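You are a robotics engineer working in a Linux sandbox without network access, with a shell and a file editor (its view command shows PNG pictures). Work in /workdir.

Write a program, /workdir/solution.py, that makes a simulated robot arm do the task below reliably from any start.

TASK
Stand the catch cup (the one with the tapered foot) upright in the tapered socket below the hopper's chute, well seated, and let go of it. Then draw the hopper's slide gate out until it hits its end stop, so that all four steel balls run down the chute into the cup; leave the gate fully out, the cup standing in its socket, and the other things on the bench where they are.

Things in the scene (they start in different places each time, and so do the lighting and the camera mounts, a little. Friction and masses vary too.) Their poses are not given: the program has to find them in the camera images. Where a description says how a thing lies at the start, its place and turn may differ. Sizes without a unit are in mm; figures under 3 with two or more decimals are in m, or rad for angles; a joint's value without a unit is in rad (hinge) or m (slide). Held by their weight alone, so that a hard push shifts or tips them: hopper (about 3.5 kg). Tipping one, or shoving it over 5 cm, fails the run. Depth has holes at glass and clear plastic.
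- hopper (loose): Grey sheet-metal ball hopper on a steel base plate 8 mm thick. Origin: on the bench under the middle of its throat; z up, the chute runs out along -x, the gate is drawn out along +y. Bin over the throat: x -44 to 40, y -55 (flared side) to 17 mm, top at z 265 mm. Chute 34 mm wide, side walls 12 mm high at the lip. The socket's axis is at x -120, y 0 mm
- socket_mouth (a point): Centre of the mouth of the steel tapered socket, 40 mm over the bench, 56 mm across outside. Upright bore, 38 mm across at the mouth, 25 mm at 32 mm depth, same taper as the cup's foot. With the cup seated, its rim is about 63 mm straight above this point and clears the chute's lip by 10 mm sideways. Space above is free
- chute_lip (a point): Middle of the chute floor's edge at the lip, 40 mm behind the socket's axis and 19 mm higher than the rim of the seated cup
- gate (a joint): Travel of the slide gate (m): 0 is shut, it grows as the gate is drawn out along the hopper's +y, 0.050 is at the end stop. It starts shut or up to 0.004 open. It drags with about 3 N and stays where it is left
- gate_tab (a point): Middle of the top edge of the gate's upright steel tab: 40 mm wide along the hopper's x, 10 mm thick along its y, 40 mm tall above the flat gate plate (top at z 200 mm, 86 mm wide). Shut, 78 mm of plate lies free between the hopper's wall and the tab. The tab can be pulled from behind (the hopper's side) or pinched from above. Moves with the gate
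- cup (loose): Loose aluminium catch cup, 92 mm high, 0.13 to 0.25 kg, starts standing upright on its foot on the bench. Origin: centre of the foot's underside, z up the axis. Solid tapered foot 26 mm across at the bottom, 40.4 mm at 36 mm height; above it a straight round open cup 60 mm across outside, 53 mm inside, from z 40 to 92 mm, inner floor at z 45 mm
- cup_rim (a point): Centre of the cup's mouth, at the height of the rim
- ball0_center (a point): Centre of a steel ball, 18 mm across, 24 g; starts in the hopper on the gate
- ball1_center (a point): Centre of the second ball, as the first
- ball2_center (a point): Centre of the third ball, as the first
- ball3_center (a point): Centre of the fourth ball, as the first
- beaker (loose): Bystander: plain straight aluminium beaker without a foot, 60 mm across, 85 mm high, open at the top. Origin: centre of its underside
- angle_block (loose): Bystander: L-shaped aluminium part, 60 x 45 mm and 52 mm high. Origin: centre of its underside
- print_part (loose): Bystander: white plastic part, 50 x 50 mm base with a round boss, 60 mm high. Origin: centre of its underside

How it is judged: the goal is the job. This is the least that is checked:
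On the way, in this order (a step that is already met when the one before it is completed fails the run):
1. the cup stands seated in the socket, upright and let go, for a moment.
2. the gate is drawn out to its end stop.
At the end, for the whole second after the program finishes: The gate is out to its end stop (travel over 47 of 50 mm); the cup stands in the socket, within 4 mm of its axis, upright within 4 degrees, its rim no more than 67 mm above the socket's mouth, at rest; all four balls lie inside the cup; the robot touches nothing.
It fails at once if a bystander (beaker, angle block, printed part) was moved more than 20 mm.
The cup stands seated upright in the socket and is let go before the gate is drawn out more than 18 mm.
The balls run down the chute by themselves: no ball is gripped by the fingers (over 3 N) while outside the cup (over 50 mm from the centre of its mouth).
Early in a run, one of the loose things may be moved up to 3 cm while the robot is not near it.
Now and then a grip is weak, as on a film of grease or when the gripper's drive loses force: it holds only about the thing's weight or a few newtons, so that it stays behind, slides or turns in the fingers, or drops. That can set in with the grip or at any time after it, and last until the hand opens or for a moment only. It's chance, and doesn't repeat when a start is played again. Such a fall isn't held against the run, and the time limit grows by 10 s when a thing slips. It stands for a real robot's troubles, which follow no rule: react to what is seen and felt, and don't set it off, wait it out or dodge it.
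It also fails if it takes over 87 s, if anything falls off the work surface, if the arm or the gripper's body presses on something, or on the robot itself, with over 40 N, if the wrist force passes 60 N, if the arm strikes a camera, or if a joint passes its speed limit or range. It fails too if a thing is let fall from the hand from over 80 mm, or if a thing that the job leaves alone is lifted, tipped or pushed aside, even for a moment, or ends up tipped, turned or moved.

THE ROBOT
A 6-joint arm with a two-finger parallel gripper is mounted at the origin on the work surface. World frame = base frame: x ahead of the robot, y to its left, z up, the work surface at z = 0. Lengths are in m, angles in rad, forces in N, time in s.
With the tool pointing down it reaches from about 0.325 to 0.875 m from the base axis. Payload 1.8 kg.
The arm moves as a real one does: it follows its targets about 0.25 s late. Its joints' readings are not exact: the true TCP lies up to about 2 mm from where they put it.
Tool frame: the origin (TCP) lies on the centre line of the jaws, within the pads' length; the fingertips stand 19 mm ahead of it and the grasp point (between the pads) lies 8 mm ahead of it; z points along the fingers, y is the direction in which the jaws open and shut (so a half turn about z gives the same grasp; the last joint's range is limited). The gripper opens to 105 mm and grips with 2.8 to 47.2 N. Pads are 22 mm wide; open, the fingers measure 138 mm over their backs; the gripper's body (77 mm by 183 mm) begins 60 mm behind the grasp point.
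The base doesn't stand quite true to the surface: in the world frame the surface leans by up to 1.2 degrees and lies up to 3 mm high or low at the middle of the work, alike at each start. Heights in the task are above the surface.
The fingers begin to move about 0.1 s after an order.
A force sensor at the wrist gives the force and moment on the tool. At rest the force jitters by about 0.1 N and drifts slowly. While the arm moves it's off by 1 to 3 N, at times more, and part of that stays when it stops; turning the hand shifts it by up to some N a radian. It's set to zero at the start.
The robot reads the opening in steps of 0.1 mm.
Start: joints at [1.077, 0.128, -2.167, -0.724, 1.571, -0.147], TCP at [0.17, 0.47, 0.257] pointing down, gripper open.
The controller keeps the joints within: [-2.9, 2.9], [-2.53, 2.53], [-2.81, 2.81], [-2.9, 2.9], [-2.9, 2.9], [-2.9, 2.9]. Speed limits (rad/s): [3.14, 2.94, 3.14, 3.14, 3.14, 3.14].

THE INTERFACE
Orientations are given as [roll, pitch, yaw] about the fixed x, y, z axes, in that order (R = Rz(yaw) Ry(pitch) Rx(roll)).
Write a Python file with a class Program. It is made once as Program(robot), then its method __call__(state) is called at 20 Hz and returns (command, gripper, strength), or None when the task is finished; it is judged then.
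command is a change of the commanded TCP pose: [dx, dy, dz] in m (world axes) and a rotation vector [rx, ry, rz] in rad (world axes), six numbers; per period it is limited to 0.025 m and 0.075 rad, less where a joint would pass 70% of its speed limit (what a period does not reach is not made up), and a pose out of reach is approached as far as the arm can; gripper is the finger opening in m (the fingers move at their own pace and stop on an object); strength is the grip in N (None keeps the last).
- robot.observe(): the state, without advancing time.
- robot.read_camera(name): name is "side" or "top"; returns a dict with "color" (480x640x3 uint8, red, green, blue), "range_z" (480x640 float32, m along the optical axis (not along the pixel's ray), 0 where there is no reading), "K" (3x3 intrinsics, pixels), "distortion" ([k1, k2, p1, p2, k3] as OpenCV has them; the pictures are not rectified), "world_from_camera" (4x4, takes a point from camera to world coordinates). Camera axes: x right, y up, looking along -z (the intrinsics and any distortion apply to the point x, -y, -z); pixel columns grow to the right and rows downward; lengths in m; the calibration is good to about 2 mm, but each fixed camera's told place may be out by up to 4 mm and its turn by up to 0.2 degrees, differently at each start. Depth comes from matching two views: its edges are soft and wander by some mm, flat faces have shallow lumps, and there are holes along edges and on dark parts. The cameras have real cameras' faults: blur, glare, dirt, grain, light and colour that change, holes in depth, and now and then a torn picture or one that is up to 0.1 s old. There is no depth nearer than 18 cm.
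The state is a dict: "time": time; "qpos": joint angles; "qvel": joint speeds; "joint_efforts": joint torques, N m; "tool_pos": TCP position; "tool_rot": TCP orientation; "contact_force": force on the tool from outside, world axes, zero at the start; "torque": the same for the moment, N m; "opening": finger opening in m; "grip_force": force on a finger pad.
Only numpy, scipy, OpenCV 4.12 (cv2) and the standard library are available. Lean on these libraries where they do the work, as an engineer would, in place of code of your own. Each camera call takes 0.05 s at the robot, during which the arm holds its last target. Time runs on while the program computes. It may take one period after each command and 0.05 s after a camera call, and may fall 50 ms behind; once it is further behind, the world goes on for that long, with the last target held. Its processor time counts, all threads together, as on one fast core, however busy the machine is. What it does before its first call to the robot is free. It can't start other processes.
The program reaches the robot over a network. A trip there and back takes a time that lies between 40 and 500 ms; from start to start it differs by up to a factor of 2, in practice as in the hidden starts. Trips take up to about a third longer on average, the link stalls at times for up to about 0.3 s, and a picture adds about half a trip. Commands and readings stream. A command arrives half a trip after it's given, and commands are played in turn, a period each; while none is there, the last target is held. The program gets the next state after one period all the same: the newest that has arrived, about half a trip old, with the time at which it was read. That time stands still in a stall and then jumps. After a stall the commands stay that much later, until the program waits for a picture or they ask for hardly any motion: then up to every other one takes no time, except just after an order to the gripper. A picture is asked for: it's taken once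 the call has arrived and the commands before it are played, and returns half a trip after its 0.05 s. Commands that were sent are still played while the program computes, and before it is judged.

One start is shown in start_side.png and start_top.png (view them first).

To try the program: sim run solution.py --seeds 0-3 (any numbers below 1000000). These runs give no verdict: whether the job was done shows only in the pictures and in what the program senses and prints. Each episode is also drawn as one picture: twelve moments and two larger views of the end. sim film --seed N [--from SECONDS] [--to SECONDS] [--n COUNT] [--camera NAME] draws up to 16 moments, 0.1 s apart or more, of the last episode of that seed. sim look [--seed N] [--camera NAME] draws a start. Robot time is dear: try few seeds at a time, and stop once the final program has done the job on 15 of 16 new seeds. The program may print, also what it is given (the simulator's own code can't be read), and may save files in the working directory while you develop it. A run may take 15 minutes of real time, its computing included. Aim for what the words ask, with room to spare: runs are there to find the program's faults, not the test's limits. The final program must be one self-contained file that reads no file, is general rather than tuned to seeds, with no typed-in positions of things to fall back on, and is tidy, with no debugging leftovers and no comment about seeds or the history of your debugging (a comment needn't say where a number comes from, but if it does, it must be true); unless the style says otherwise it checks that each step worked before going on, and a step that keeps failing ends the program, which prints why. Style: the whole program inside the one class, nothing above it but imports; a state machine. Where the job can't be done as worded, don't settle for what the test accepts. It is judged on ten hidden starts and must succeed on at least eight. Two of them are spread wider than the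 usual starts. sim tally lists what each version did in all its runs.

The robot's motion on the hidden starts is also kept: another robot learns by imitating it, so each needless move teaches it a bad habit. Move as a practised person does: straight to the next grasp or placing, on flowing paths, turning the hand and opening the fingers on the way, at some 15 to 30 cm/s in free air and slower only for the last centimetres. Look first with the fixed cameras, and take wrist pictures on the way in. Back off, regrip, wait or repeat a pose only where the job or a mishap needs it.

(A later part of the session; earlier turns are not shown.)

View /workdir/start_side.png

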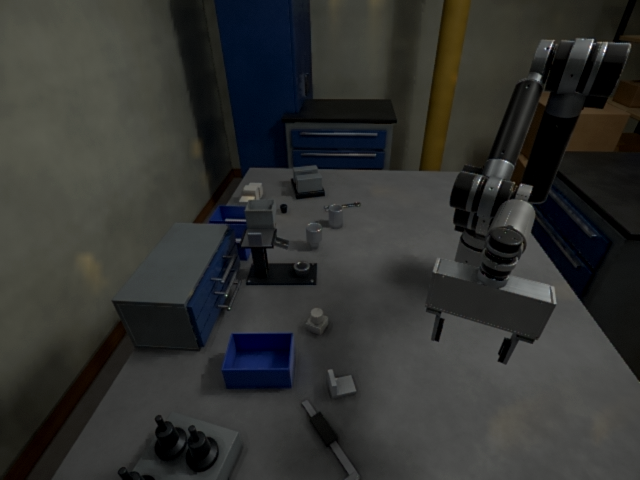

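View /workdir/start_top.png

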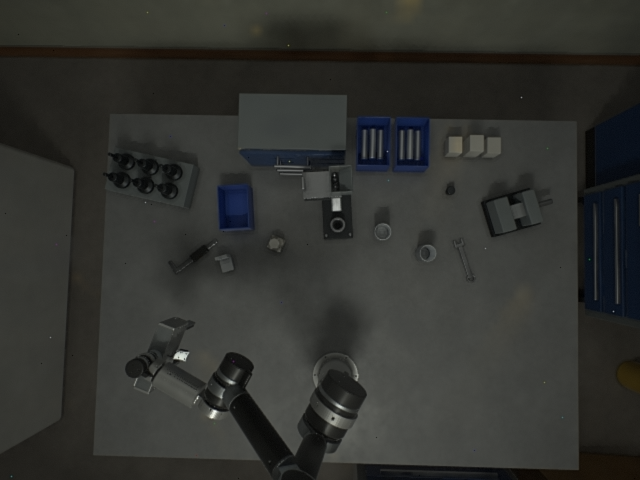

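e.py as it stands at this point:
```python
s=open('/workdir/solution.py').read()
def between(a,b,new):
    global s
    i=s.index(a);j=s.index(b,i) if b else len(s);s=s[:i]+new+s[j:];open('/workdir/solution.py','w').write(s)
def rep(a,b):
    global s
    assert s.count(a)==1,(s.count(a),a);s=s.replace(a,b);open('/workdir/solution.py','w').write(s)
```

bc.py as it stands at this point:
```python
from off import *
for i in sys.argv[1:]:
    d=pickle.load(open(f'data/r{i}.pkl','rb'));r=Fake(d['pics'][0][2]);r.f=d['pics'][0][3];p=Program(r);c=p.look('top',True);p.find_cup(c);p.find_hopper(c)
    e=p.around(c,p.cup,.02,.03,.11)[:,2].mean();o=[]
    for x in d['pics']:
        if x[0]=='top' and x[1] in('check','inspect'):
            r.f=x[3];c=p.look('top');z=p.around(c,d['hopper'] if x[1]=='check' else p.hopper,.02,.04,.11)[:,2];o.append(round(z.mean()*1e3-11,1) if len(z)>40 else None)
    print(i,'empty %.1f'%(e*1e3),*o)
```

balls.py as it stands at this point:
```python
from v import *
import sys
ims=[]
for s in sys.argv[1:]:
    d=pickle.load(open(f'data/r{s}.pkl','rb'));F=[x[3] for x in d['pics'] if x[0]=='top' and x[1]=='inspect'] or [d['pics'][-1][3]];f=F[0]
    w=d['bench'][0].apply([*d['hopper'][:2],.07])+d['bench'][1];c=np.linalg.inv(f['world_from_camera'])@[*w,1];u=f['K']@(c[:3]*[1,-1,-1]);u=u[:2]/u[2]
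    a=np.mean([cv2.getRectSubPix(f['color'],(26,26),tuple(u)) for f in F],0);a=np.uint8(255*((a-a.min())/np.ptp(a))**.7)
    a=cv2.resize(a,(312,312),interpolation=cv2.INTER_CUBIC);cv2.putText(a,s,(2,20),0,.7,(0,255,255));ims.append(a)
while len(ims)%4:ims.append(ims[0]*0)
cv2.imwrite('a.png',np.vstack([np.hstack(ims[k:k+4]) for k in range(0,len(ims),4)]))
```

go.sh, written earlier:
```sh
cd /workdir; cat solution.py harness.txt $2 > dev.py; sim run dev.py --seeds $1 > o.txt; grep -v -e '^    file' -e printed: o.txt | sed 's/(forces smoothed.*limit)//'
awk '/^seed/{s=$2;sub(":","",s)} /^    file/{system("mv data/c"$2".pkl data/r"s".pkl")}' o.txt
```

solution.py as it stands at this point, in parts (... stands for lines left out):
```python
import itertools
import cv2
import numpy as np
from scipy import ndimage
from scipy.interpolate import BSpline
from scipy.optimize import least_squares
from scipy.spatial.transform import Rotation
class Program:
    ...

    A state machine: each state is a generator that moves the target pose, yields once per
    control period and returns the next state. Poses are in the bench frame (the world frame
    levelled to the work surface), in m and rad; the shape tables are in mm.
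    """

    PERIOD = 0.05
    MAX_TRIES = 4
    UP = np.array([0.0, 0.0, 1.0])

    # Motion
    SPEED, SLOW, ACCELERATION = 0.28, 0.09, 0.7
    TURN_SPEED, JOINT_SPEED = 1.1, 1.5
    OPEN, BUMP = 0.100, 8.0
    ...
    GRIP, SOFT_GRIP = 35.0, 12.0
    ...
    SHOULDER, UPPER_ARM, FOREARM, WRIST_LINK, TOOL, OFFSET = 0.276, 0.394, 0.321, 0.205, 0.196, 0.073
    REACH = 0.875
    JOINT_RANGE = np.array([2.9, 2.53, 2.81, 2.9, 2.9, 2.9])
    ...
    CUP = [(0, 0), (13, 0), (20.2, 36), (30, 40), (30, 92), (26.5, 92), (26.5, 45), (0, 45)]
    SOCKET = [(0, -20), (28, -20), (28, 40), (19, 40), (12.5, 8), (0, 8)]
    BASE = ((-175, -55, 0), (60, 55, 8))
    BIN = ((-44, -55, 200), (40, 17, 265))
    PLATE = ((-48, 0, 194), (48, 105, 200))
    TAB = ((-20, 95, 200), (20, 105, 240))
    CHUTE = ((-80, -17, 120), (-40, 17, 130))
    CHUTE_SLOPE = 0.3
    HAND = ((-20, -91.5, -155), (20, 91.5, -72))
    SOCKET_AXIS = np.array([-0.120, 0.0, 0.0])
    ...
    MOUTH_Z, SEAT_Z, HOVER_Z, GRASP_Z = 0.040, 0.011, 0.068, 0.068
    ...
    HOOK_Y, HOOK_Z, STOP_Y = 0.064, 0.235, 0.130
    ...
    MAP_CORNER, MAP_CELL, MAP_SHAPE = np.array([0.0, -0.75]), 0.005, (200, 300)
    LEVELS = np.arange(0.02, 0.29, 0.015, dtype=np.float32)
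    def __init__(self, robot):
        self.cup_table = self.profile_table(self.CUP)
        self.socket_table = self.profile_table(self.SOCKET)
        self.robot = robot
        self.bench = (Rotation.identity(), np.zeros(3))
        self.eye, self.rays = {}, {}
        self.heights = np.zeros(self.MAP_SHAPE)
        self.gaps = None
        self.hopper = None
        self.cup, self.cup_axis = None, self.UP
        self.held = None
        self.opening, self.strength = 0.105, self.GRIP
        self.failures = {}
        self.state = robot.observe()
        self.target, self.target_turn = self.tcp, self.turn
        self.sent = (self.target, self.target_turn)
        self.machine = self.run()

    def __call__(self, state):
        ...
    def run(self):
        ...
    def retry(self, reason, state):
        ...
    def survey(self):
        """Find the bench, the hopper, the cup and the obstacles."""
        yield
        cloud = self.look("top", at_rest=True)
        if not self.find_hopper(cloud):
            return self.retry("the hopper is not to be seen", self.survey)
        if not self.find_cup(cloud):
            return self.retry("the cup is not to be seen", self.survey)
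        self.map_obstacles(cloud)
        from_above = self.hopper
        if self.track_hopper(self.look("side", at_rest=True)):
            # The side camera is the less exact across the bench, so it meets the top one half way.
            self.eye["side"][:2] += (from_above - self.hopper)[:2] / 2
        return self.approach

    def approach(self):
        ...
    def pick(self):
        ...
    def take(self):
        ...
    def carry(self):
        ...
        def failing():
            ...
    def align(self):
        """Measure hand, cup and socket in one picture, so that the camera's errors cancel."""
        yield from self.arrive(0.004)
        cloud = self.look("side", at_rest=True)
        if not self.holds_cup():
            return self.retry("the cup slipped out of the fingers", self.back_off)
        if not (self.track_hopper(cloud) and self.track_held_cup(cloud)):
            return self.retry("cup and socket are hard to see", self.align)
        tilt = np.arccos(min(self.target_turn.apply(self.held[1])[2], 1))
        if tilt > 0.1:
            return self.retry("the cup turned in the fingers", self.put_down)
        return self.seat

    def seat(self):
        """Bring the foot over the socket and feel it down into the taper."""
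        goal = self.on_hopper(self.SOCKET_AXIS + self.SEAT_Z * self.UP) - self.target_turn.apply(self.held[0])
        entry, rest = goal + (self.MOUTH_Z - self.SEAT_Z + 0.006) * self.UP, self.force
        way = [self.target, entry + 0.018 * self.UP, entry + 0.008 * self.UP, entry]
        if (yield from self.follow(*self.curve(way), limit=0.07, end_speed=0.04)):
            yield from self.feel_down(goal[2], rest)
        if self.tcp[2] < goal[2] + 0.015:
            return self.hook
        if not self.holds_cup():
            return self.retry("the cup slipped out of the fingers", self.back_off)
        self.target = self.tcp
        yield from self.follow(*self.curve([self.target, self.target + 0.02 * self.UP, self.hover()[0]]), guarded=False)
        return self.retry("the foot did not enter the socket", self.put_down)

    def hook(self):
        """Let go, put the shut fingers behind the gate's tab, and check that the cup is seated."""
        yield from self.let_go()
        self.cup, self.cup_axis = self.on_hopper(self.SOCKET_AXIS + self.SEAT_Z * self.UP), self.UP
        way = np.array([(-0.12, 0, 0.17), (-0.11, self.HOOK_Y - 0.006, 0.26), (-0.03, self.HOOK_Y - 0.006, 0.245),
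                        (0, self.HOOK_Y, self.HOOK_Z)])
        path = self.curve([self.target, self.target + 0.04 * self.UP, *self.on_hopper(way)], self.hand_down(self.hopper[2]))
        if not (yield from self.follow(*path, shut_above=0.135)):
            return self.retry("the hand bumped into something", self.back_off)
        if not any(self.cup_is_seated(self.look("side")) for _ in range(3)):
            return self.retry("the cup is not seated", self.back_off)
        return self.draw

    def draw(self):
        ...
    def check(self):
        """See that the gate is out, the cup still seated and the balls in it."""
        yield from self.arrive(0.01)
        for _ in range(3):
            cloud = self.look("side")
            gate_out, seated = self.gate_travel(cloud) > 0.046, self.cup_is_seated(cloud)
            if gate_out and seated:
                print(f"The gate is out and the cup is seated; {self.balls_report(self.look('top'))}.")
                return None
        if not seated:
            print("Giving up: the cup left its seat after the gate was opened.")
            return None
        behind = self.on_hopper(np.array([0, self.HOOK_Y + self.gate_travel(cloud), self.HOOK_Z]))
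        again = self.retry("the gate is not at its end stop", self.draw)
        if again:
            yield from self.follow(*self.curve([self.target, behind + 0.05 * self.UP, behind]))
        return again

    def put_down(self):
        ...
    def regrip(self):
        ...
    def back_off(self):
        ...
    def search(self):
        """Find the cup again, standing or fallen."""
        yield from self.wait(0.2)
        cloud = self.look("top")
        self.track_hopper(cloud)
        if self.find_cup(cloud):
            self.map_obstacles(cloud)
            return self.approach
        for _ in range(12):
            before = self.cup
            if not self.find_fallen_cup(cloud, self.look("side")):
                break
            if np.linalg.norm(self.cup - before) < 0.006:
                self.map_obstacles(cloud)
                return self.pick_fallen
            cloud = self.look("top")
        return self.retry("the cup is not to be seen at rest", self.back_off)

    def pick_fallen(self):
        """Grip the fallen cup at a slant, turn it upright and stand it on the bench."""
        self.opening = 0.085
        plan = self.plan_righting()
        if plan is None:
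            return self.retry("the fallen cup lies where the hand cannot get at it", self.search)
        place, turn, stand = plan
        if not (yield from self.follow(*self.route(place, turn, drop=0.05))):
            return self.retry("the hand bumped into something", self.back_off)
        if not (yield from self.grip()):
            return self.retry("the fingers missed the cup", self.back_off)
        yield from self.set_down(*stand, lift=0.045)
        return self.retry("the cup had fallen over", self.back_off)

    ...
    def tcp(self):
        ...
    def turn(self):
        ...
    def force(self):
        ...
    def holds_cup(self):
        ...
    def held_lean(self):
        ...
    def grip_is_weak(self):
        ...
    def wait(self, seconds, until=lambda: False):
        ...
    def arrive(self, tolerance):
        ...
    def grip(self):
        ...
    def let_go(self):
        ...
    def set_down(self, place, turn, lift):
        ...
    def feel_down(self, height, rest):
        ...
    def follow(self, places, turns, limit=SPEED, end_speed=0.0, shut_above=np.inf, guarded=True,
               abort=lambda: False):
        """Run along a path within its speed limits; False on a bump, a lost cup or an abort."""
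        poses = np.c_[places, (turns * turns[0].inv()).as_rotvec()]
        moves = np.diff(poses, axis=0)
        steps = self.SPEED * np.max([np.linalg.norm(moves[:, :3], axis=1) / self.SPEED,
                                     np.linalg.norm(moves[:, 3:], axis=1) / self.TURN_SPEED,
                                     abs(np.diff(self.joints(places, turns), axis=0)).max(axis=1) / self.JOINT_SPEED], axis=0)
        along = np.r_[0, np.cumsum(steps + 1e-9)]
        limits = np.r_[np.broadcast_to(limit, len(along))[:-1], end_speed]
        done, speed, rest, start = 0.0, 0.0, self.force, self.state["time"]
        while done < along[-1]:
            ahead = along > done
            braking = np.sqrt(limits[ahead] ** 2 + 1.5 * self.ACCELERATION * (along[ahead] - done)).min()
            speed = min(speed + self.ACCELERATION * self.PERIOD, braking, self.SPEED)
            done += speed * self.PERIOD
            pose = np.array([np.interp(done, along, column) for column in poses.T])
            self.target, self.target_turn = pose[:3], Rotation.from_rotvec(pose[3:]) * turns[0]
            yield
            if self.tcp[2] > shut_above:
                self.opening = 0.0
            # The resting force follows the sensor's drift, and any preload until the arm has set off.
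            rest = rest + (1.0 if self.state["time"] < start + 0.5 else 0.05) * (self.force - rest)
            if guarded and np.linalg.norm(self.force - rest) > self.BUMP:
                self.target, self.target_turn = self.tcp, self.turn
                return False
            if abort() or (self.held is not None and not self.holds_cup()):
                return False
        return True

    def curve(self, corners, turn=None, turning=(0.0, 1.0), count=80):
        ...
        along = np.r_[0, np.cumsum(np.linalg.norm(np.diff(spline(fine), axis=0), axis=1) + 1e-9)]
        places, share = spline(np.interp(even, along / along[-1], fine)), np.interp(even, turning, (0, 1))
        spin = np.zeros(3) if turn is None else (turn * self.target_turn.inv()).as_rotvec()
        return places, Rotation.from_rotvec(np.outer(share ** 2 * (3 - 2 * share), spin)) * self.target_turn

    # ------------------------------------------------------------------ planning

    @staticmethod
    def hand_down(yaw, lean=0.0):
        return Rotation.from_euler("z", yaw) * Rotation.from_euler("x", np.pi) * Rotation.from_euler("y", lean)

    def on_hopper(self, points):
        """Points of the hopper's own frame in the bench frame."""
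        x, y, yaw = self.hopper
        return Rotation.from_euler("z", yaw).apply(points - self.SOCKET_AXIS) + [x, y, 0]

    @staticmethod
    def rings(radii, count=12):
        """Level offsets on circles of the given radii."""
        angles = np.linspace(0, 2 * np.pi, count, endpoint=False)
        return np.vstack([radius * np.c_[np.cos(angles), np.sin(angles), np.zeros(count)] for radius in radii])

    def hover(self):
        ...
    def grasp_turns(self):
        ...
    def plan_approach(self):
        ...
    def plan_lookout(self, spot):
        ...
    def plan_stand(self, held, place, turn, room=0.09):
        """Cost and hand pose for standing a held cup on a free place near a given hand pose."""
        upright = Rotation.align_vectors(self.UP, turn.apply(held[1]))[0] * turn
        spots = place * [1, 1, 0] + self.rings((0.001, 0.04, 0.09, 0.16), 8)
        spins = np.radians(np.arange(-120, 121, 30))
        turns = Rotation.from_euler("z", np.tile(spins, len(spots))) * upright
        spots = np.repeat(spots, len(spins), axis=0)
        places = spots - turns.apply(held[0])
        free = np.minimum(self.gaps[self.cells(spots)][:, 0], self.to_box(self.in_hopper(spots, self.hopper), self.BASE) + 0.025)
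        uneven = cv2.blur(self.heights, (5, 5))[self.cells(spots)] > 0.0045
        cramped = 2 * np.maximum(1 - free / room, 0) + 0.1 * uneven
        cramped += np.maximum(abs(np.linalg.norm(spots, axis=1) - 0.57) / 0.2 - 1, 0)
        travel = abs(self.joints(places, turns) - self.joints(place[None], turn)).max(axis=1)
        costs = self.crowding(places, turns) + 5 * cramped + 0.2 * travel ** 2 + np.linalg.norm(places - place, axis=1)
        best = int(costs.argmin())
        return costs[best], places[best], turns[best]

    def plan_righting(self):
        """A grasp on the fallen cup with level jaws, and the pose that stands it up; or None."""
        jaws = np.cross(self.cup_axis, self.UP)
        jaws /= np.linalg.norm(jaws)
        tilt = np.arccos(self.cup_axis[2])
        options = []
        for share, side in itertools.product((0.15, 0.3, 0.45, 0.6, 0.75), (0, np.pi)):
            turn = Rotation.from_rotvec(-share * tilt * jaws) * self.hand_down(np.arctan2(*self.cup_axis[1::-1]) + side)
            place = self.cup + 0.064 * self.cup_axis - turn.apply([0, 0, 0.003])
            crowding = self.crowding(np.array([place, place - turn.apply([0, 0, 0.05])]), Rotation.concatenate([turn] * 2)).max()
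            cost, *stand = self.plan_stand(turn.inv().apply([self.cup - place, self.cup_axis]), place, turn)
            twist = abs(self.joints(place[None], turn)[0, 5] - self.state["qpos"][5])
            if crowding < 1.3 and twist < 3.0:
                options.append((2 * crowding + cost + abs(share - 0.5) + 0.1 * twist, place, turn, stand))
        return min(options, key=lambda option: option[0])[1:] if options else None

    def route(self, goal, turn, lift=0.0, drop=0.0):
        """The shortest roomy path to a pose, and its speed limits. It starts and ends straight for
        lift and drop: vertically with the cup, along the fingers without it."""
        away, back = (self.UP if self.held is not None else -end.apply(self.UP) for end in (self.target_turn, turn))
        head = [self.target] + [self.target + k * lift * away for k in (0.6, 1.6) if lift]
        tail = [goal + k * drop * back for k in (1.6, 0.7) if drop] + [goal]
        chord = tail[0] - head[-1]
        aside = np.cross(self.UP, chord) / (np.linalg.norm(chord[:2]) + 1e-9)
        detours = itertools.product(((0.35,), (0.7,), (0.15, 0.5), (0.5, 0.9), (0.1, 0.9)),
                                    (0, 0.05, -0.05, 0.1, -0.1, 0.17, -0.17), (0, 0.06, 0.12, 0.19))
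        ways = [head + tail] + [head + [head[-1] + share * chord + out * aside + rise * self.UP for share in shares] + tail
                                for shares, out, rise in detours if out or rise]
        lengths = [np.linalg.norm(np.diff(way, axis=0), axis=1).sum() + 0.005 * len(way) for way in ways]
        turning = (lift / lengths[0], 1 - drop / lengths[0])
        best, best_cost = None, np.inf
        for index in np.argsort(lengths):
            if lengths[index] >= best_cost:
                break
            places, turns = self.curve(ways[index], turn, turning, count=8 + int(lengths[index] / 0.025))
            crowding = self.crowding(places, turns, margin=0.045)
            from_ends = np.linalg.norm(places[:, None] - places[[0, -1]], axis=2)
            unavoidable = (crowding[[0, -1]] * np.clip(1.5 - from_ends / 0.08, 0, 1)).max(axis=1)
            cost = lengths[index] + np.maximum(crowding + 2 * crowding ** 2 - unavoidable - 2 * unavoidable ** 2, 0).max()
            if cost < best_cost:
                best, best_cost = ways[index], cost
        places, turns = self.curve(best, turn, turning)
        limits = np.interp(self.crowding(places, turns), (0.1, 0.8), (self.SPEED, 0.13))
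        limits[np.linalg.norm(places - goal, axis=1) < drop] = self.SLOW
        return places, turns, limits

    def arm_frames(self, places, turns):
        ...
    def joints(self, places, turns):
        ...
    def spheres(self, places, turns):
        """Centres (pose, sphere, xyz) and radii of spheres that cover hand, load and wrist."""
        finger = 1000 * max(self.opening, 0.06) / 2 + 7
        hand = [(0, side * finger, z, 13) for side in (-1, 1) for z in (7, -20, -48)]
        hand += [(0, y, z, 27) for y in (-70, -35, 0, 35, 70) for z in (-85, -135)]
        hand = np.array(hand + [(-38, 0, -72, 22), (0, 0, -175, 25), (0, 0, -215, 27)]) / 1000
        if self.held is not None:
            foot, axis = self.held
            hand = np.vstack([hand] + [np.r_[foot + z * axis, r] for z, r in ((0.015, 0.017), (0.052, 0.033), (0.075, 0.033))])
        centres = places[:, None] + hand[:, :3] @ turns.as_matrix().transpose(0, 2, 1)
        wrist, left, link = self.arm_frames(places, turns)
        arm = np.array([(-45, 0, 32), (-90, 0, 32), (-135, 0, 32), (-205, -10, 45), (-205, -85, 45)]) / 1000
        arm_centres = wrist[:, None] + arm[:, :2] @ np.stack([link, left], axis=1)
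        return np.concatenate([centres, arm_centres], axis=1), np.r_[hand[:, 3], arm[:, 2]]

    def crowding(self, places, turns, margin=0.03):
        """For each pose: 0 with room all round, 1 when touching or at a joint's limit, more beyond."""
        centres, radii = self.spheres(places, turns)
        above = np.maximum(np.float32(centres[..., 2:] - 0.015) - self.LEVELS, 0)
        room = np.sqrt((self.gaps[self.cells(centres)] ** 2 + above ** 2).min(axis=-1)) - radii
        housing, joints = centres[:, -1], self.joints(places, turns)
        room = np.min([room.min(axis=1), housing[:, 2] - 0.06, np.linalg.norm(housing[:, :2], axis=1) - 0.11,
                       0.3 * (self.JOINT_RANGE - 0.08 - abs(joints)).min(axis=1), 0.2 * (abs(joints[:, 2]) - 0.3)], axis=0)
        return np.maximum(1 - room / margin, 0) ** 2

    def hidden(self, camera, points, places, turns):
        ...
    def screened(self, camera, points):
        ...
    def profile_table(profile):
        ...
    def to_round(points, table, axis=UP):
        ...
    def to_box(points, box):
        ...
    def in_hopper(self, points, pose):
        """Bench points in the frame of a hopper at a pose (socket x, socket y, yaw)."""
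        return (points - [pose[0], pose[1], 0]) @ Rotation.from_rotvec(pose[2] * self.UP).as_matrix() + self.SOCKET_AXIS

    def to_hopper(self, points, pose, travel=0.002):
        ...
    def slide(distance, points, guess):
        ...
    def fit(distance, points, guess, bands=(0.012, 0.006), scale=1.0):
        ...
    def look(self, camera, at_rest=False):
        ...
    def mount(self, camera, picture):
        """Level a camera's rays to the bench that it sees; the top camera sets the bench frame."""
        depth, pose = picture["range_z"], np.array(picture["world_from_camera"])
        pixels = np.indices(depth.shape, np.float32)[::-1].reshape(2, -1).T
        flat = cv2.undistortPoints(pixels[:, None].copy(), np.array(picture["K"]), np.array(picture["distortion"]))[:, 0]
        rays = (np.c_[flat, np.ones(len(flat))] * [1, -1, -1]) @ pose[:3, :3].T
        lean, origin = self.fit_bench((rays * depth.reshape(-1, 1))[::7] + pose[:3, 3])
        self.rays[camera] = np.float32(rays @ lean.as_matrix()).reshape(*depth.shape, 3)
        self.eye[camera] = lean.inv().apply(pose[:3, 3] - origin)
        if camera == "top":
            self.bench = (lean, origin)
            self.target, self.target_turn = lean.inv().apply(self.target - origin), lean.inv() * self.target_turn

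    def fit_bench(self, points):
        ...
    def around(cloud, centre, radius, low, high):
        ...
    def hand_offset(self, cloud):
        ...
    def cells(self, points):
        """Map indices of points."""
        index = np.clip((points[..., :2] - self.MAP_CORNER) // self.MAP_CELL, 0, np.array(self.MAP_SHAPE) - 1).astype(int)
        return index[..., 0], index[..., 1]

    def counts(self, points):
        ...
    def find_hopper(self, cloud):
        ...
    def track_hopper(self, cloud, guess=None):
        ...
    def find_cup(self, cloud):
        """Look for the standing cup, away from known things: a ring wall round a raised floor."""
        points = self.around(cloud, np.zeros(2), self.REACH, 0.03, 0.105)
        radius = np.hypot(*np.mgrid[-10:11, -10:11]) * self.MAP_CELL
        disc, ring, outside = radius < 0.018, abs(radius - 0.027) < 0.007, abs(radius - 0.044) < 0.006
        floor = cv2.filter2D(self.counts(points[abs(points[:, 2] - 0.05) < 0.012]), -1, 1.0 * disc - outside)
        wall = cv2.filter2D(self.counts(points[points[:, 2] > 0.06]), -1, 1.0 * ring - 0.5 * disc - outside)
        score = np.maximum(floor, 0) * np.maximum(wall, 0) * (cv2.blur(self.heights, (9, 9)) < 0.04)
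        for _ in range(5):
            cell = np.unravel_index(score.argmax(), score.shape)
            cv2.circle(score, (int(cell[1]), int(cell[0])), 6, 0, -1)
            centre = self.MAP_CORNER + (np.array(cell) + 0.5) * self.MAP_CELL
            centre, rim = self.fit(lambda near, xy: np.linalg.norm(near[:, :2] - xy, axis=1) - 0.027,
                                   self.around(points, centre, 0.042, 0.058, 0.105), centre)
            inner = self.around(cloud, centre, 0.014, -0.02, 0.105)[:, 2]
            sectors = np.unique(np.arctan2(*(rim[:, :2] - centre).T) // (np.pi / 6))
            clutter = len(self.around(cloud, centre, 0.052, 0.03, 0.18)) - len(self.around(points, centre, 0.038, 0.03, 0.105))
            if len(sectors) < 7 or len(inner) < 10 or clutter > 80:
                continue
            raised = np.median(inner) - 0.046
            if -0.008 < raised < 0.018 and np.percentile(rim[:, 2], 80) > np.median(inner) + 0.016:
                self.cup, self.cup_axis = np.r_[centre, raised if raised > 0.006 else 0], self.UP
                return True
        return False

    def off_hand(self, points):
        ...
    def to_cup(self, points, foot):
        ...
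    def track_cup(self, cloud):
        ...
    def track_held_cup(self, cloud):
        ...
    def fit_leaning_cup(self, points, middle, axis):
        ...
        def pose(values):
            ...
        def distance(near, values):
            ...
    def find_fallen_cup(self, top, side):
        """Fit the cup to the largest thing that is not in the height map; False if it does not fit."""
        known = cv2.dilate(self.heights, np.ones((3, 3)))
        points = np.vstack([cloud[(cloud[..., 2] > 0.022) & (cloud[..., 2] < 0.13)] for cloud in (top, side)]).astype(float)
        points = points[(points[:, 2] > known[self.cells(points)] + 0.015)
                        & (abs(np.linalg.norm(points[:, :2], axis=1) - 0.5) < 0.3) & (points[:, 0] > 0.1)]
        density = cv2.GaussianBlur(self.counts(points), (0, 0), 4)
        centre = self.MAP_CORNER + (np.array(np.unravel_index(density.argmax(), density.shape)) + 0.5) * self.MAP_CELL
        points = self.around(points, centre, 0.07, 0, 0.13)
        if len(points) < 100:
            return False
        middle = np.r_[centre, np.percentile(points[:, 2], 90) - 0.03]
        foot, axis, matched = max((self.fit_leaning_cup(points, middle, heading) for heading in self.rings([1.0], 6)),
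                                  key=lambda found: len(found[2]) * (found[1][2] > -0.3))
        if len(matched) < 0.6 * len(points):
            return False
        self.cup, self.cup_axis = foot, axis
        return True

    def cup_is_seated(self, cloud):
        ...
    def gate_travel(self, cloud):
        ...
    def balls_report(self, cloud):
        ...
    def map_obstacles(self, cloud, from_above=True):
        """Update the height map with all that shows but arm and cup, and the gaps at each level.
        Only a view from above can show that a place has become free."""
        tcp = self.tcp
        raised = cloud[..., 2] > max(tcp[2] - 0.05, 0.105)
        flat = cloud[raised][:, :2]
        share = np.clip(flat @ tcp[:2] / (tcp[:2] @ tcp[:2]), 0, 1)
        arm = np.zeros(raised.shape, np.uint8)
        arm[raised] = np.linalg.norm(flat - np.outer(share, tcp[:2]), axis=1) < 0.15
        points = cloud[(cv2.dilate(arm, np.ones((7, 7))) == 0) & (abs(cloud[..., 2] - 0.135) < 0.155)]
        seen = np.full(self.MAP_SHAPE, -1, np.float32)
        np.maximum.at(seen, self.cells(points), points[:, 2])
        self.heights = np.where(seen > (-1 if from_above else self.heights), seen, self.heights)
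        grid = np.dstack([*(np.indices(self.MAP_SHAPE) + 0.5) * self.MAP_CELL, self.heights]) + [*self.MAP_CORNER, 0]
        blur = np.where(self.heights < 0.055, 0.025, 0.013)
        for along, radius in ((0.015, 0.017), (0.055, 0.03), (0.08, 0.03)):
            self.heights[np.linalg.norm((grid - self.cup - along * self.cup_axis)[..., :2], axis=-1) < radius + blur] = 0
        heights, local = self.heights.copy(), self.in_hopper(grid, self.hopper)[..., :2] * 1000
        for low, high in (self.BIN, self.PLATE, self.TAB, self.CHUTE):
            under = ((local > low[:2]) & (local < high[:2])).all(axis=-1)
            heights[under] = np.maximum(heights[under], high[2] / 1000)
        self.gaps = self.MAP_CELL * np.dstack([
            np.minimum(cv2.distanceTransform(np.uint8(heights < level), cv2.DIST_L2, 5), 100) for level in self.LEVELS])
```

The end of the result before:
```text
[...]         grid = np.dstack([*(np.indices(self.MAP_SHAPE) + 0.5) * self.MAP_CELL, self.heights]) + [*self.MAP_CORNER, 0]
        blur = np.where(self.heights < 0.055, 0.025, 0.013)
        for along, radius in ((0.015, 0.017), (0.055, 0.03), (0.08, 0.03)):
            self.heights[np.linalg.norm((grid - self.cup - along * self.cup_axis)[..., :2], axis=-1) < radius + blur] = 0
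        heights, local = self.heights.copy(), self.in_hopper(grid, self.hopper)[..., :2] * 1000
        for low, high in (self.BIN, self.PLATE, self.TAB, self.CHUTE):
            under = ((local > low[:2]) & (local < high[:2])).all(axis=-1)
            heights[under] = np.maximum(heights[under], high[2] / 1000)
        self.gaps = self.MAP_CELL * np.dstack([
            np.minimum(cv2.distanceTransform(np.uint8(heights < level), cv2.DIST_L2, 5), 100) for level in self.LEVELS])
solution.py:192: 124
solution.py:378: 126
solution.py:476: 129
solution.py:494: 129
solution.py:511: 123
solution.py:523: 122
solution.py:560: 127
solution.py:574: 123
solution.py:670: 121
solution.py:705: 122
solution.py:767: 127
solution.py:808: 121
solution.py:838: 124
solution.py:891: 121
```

```bash
cd /workdir; python3 - <<'E'
from e import *
between('''        cloud = self.look("side", at_rest=True)
        if not self.holds_cup''',"        tilt = np.arccos(min",'''        for _ in range(3):
            eye = self.eye["side"].copy()
            cloud = self.look("side", at_rest=True)
            self.hopper[:2] += (self.eye["side"] - eye)[:2]
            if not self.holds_cup():
                return self.retry("the cup slipped out of the fingers", self.back_off)
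            if all([self.track_hopper(cloud), self.track_held_cup(cloud)]):
                break
        else:
            print("Cup and socket are hard to see; going by the earlier pictures and by feel.")
''')
rep('''            self.map_obstacles(cloud)
            return self.approach
''','''            self.map_obstacles(cloud)
            return self.reach_gate if np.linalg.norm(self.cup - self.seat_place()) < 0.007 else self.approach
''')
rep('''    def pick_fallen(''','''    def reach_gate(self):
        """With the cup found seated after all, put the shut fingers behind the gate's tab."""
        self.opening = 0.0
        self.track_hopper(self.look("side"))
        self.cup = self.seat_place()
        behind = self.on_hopper(np.array([0, self.HOOK_Y, self.HOOK_Z]))
        if not (yield from self.follow(*self.route(behind, self.hand_down(self.hopper[2]), drop=0.045))):
            return self.retry("the hand bumped into something", self.back_off)
        return self.draw

    def pick_fallen(''')
import e
e.s=e.s.replace("self.on_hopper(self.SOCKET_AXIS + self.SEAT_Z * self.UP)","self.seat_place()")
rep('''    @staticmethod
    def rings''','''    def seat_place(self):
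        """Where the foot of the seated cup is."""
        return self.on_hopper(self.SOCKET_AXIS + self.SEAT_Z * self.UP)

    @staticmethod
    def rings''')
rep("MAX_TRIES = 4","MAX_TRIES = 5")
rep("*self.on_hopper(way)], self.hand_down","*self.on_hopper(way)],\n                          self.hand_down")
rep('''        steps = self.SPEED * np.max(''','''        joint_moves = abs(np.diff(self.joints(places, turns), axis=0))
        steps = self.SPEED * np.max(''')
rep("abs(np.diff(self.joints(places, turns), axis=0)).max(axis=1) /","joint_moves.max(axis=1) /")
rep("        free = np.minimum(self.gaps[self.cells(spots)][:, 0], self.to_box(self.in_hopper(spots, self.hopper), self.BASE) + 0.025)","        off_base = self.to_box(self.in_hopper(spots, self.hopper), self.BASE)\n        free = np.minimum(self.gaps[self.cells(spots)][:, 0], off_base + 0.025)")
rep("        tilt = np.arccos(self.cup_axis[2])\n","        tilt, heading = np.arccos(self.cup_axis[2]), np.arctan2(self.cup_axis[1], self.cup_axis[0])\n")
rep("np.arctan2(*self.cup_axis[1::-1]) + side","heading + side")
rep("            crowding = self.crowding(np.array([place, place - turn.apply([0, 0, 0.05])]), Rotation","            way_in = np.array([place, place - turn.apply([0, 0, 0.05])])\n            crowding = self.crowding(way_in, Rotation")
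rep('''        ways = [head + tail] + [head + [head[-1] + share * chord + out * aside + rise * self.UP for share in shares] + tail
                                for shares, out, rise in detours if out or rise]''','''        vias = [[head[-1] + share * chord + out * aside + rise * self.UP for share in shares]
                for shares, out, rise in detours if out or rise]
        ways = [head + via + tail for via in [[]] + vias]''')
rep("            cost = lengths[index] + np.maximum(crowding + 2 * crowding ** 2 - unavoidable - 2 * unavoidable ** 2, 0).max()","            excess = crowding + 2 * crowding ** 2 - unavoidable - 2 * unavoidable ** 2\n            cost = lengths[index] + max(excess.max(), 0)")
rep("            hand = np.vstack([hand] + [np.r_[foot + z * axis, r] for z, r in ((0.015, 0.017), (0.052, 0.033), (0.075, 0.033))])","            load = ((0.015, 0.017), (0.052, 0.033), (0.075, 0.033))\n            hand = np.vstack([hand] + [np.r_[foot + z * axis, radius] for z, radius in load])")
rep(".min(axis=1), 0.2 * (abs(joints[:, 2])",".min(axis=1),\n                       0.2 * (abs(joints[:, 2])")
rep('''        flat = cv2.undistortPoints(pixels[:, None].copy(), np.array(picture["K"]), np.array(picture["distortion"]))[:, 0]''','''        lens = np.array(picture["K"]), np.array(picture["distortion"])
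        flat = cv2.undistortPoints(pixels[:, None].copy(), *lens)[:, 0]''')
rep('''        index = np.clip((points[..., :2] - self.MAP_CORNER) // self.MAP_CELL, 0, np.array(self.MAP_SHAPE) - 1).astype(int)''','''        index = (points[..., :2] - self.MAP_CORNER) // self.MAP_CELL
        index = np.clip(index, 0, np.array(self.MAP_SHAPE) - 1).astype(int)''')
rep("clutter = len(self.around(cloud, centre, 0.052, 0.03, 0.18)) - len(self.around(points, centre, 0.038, 0.03, 0.105))","clutter = (len(self.around(cloud, centre, 0.052, 0.03, 0.18))\n                       - len(self.around(points, centre, 0.038, 0.03, 0.105)))")
rep("        points = np.vstack([cloud[(cloud[..., 2] > 0.022) & (cloud[..., 2] < 0.13)] for cloud in (top, side)]).astype(float)","        points = np.vstack([self.around(cloud, np.zeros(2), 0.8, 0.022, 0.13) for cloud in (top, side)])")
rep("(abs(np.linalg.norm(points[:, :2], axis=1) - 0.5) < 0.3)","(np.linalg.norm(points[:, :2], axis=1) > 0.2)")
rep("5), 100) for level","5), 100)\n            for level")
rep('''        return (points - [pose[0], pose[1], 0]) @ Rotation.from_rotvec(pose[2] * self.UP).as_matrix() + self.SOCKET_AXIS''','''        frame = Rotation.from_rotvec(pose[2] * self.UP).as_matrix()
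        return (points - [pose[0], pose[1], 0]) @ frame + self.SOCKET_AXIS''')
between("        self.bench = (Rotation.identity()","        self.opening, self.strength = 0.105",'''        self.bench = (Rotation.identity(), np.zeros(3))  # lean and origin in the world frame
        self.eye, self.rays = {}, {}  # each camera's place and pixel rays
        self.heights = np.zeros(self.MAP_SHAPE)
        self.gaps = None  # per cell and level: distance to the nearest thing that high
        self.hopper = None  # socket x, socket y, yaw
        self.cup, self.cup_axis = None, self.UP  # foot and axis
        self.held = None  # foot and axis of the gripped cup in the tool frame
''')
E
awk 'length>120{print FNR": "length}' solution.py
cat > insp.txt <<'E'

_Q=Program
class Program(_Q):
    def run(s):
        yield from super().run()
        s.log['cur']='inspect'
        yield from s.follow(*s.curve([s.target,s.target+[0,.05,.06],s.target+[-.08,.3,.06]]))
        yield from s.wait(.4)
        for _ in range(4): s.look('top')
E
bash go.sh 30-37 insp.txt | grep -v -e drawn -e ' hand \[' -e 'hopper True' -e '  > ' -e 'survey cup'; python3 bc.py {30..37}; python3 balls.py {30..37}
```

View /workdir/a.png

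```text
839: 121
922: 121
seed 30: ran (18.64 s, 0.36 s of it while the program computed)
  peaks : {'wrist_N': 7.2, 'joint_speed': 0.41}
      trackcup side True [17.2 13.1  0. ] hand at [-27.7   4.1 159. ]
      align held True [-8.3  0.  69.7] [  0.1   0.1 -57. ]
      felt [-1.1 -0. ] z 82.7 (80.7) [-0.1 -1.4  1.5]
      seated True [-1.5  3.   0.1] 258 299
      gate 49.8
      seated True [-1.2  3.6 -0.1] 268 303
    The gate is out and the cup is seated; balls lie in it.
    survey@0.0 approach@0.5 pick@3.8 take@5.1 carry@5.8 align@7.4 seat@7.8 hook@9.8 draw@11.6 check@14.3
seed 31: ran (21.01 s, 0.39 s of it while the program computed)
  peaks : {'wrist_N': 7.81, 'joint_speed': 0.48}
      trackcup side True [-22.3   8.3   0. ] hand at [ 20.   10.1 159.7]
      align held True [-5.4  0.  70. ] [  0.    0.1 -57. ]
      felt [-0.1  1.3] z 82.7 (81.0) [-0.6  5.   2.9]
      seated True [-1.5  1.1 -2.1] 260 288
      gate 49.1
      seated True [-0.5  2.7 -0.5] 247 279
    The gate is out and the cup is seated; balls lie in it.
    survey@0.0 approach@0.5 pick@4.8 take@6.1 carry@6.8 align@8.7 seat@9.4 hook@11.4 draw@13.4 check@16.3
seed 32: ran (19.43 s, 0.37 s of it while the program computed)
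  peaks : {'wrist_N': 7.12, 'joint_speed': 0.32}
      trackcup side True [-6.1 -0.   0. ] hand at [ -1.9  20.7 159.3]
      align held True [ 2.9  0.  69.8] [  0.2   0.1 -57. ]
      felt [-1.7  0. ] z 82.7 (80.8) [-4.9 -0.   2.7]
      seated True [-4.1  1.5 -2.4] 290 324
      gate 48.6
      seated True [-2.3  2.5  0.2] 275 302
    The gate is out and the cup is seated; balls lie in it.
    survey@0.0 approach@0.5 pick@4.1 take@5.2 carry@5.9 align@7.3 seat@8.0 hook@9.8 draw@11.8 check@14.7
seed 33: ran (19.82 s, 0.33 s of it while the program computed)
  peaks : {'wrist_N': 7.36, 'joint_speed': 0.3}
      trackcup top True [ 0.8 17.5  0. ] hand at [-123.8   63.1  158.9]
      align held True [ 5.   0.  69.7] [  0.2   0.  -57. ]
      felt [-0.4  2.1] z 82.6 (80.7) [-2.1  5.9  3.1]
      seated True [-0.4  2.1  1. ] 335 365
      gate 49.5
      seated True [ 0.3  1.2 -0.4] 337 372
    The gate is out and the cup is seated; the arm hides the inside of the cup.
    survey@0.0 approach@0.5 pick@3.6 take@5.0 carry@5.8 align@7.5 seat@8.2 hook@10.2 draw@12.1 check@15.1
seed 34: ran (26.33 s, 0.38 s of it while the program computed)
  peaks : {'wrist_N': 21.69, 'joint_speed': 0.41}
      trackcup top True [-17.8  10.3   0. ] hand at [-40.6 -15.8 159.1]
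      align held True [-9.2  0.  70.6] [  0.4   0.2 -57. ]
      felt [0. 0.] z 110.6 (81.7) [-1.9  0.2  6.4]
    Trying again: the foot did not enter the socket.
      felt [0.2 0. ] z 67.4 (65.7) [ 1.3 -0.1  0.6]
      align held True [-7.4  0.  68.7] [  0.5   0.2 -57. ]
      felt [-1.9  1.1] z 81.7 (79.7) [-4.7  3.3  4.3]
      seated True [-0.1  2.5  0.1] 284 319
      gate 51.3
      seated True [ 0.3  4.4 -0.8] 288 320
    The gate is out and the cup is seated; balls lie in it.
    survey@0.0 approach@0.4 pick@3.9 take@5.2 carry@5.9 align@7.4 seat@7.8 put_down@9.3 regrip@11.9 take@12.3 carry@12.9 align@14.0 seat@14.6 hook@16.7 draw@19.0 check@21.9
seed 35: ran (18.97 s, 0.34 s of it while the program computed)
  peaks : {'wrist_N': 8.12, 'joint_speed': 0.44}
      trackcup side True [19.3 -6.6  0. ] hand at [-30.9  26.6 159.4]
      align held True [-5.   0.  70.2] [  0.1   0.2 -57. ]
      felt [-1.2  1. ] z 83.0 (81.2) [-1.4  4.   3.1]
      seated True [-2.   3.2  1.5] 277 318
      gate 49.3
      seated True [-1.9  2.9 -1.7] 278 318
    The gate is out and the cup is seated; balls lie in it.
    survey@0.0 approach@0.5 pick@3.8 take@5.2 carry@5.9 align@7.5 seat@7.9 hook@9.9 draw@11.7 check@14.5
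seed 36: ran (20.76 s, 0.44 s of it while the program computed)
  peaks : {'wrist_N': 7.08, 'joint_speed': 0.39}
      trackcup side True [ -8.6 -16.5   0. ] hand at [  6.2  39.7 158.9]
      align held True [ 7.   0.  69.8] [  0.2   0.1 -57. ]
      felt [ 0.1 -0. ] z 82.5 (80.8) [ 2.4 -1.3  1.2]
      seated True [ 2.3  1.2 -2.2] 307 352
      gate 48.8
      seated True [ 2.4  0.6 -0. ] 303 342
    The gate is out and the cup is seated; balls lie in it.
    survey@0.0 approach@0.4 pick@4.4 take@6.2 carry@7.1 align@9.2 seat@9.7 hook@11.6 draw@13.5 check@16.3
seed 37: ran (21.04 s, 0.37 s of it while the program computed)
  peaks : {'wrist_N': 6.8, 'joint_speed': 0.48}
      trackcup side True [-22.1 -12.9   0. ] hand at [ 14.7  33.3 160.6]
      align held True [-10.    0.   69.8] [  0.1   0.1 -57. ]
      felt [-0.1 -1.1] z 82.5 (80.8) [-0.4 -3.4  2.2]
      seated True [ 1.4  2.  -0.7] 342 370
      gate 46.8
      seated True [1.3 3.9 0.6] 329 366
    The gate is out and the cup is seated; balls lie in it.
    survey@0.0 approach@0.6 pick@4.6 take@5.6 carry@6.4 align@8.7 seat@9.3 hook@11.3 draw@13.3 check@16.1
8 run
30 empty 45.0 54.4 51.7 52.1 51.5 53.9
31 empty 46.4 54.4 52.3 50.8 51.4 53.3
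32 empty 46.1 50.8 50.5 50.8 51.5 52.2
33 empty 45.9 None 52.2 53.1 53.5 54.1
34 empty 46.0 50.7 52.2 52.9 52.2 51.3
35 empty 43.6 53.1 52.0 54.7 50.9 53.2
36 empty 47.3 49.6 51.3 52.4 51.5 51.4
37 empty 45.1 52.1 54.2 52.0 50.9 52.3
```

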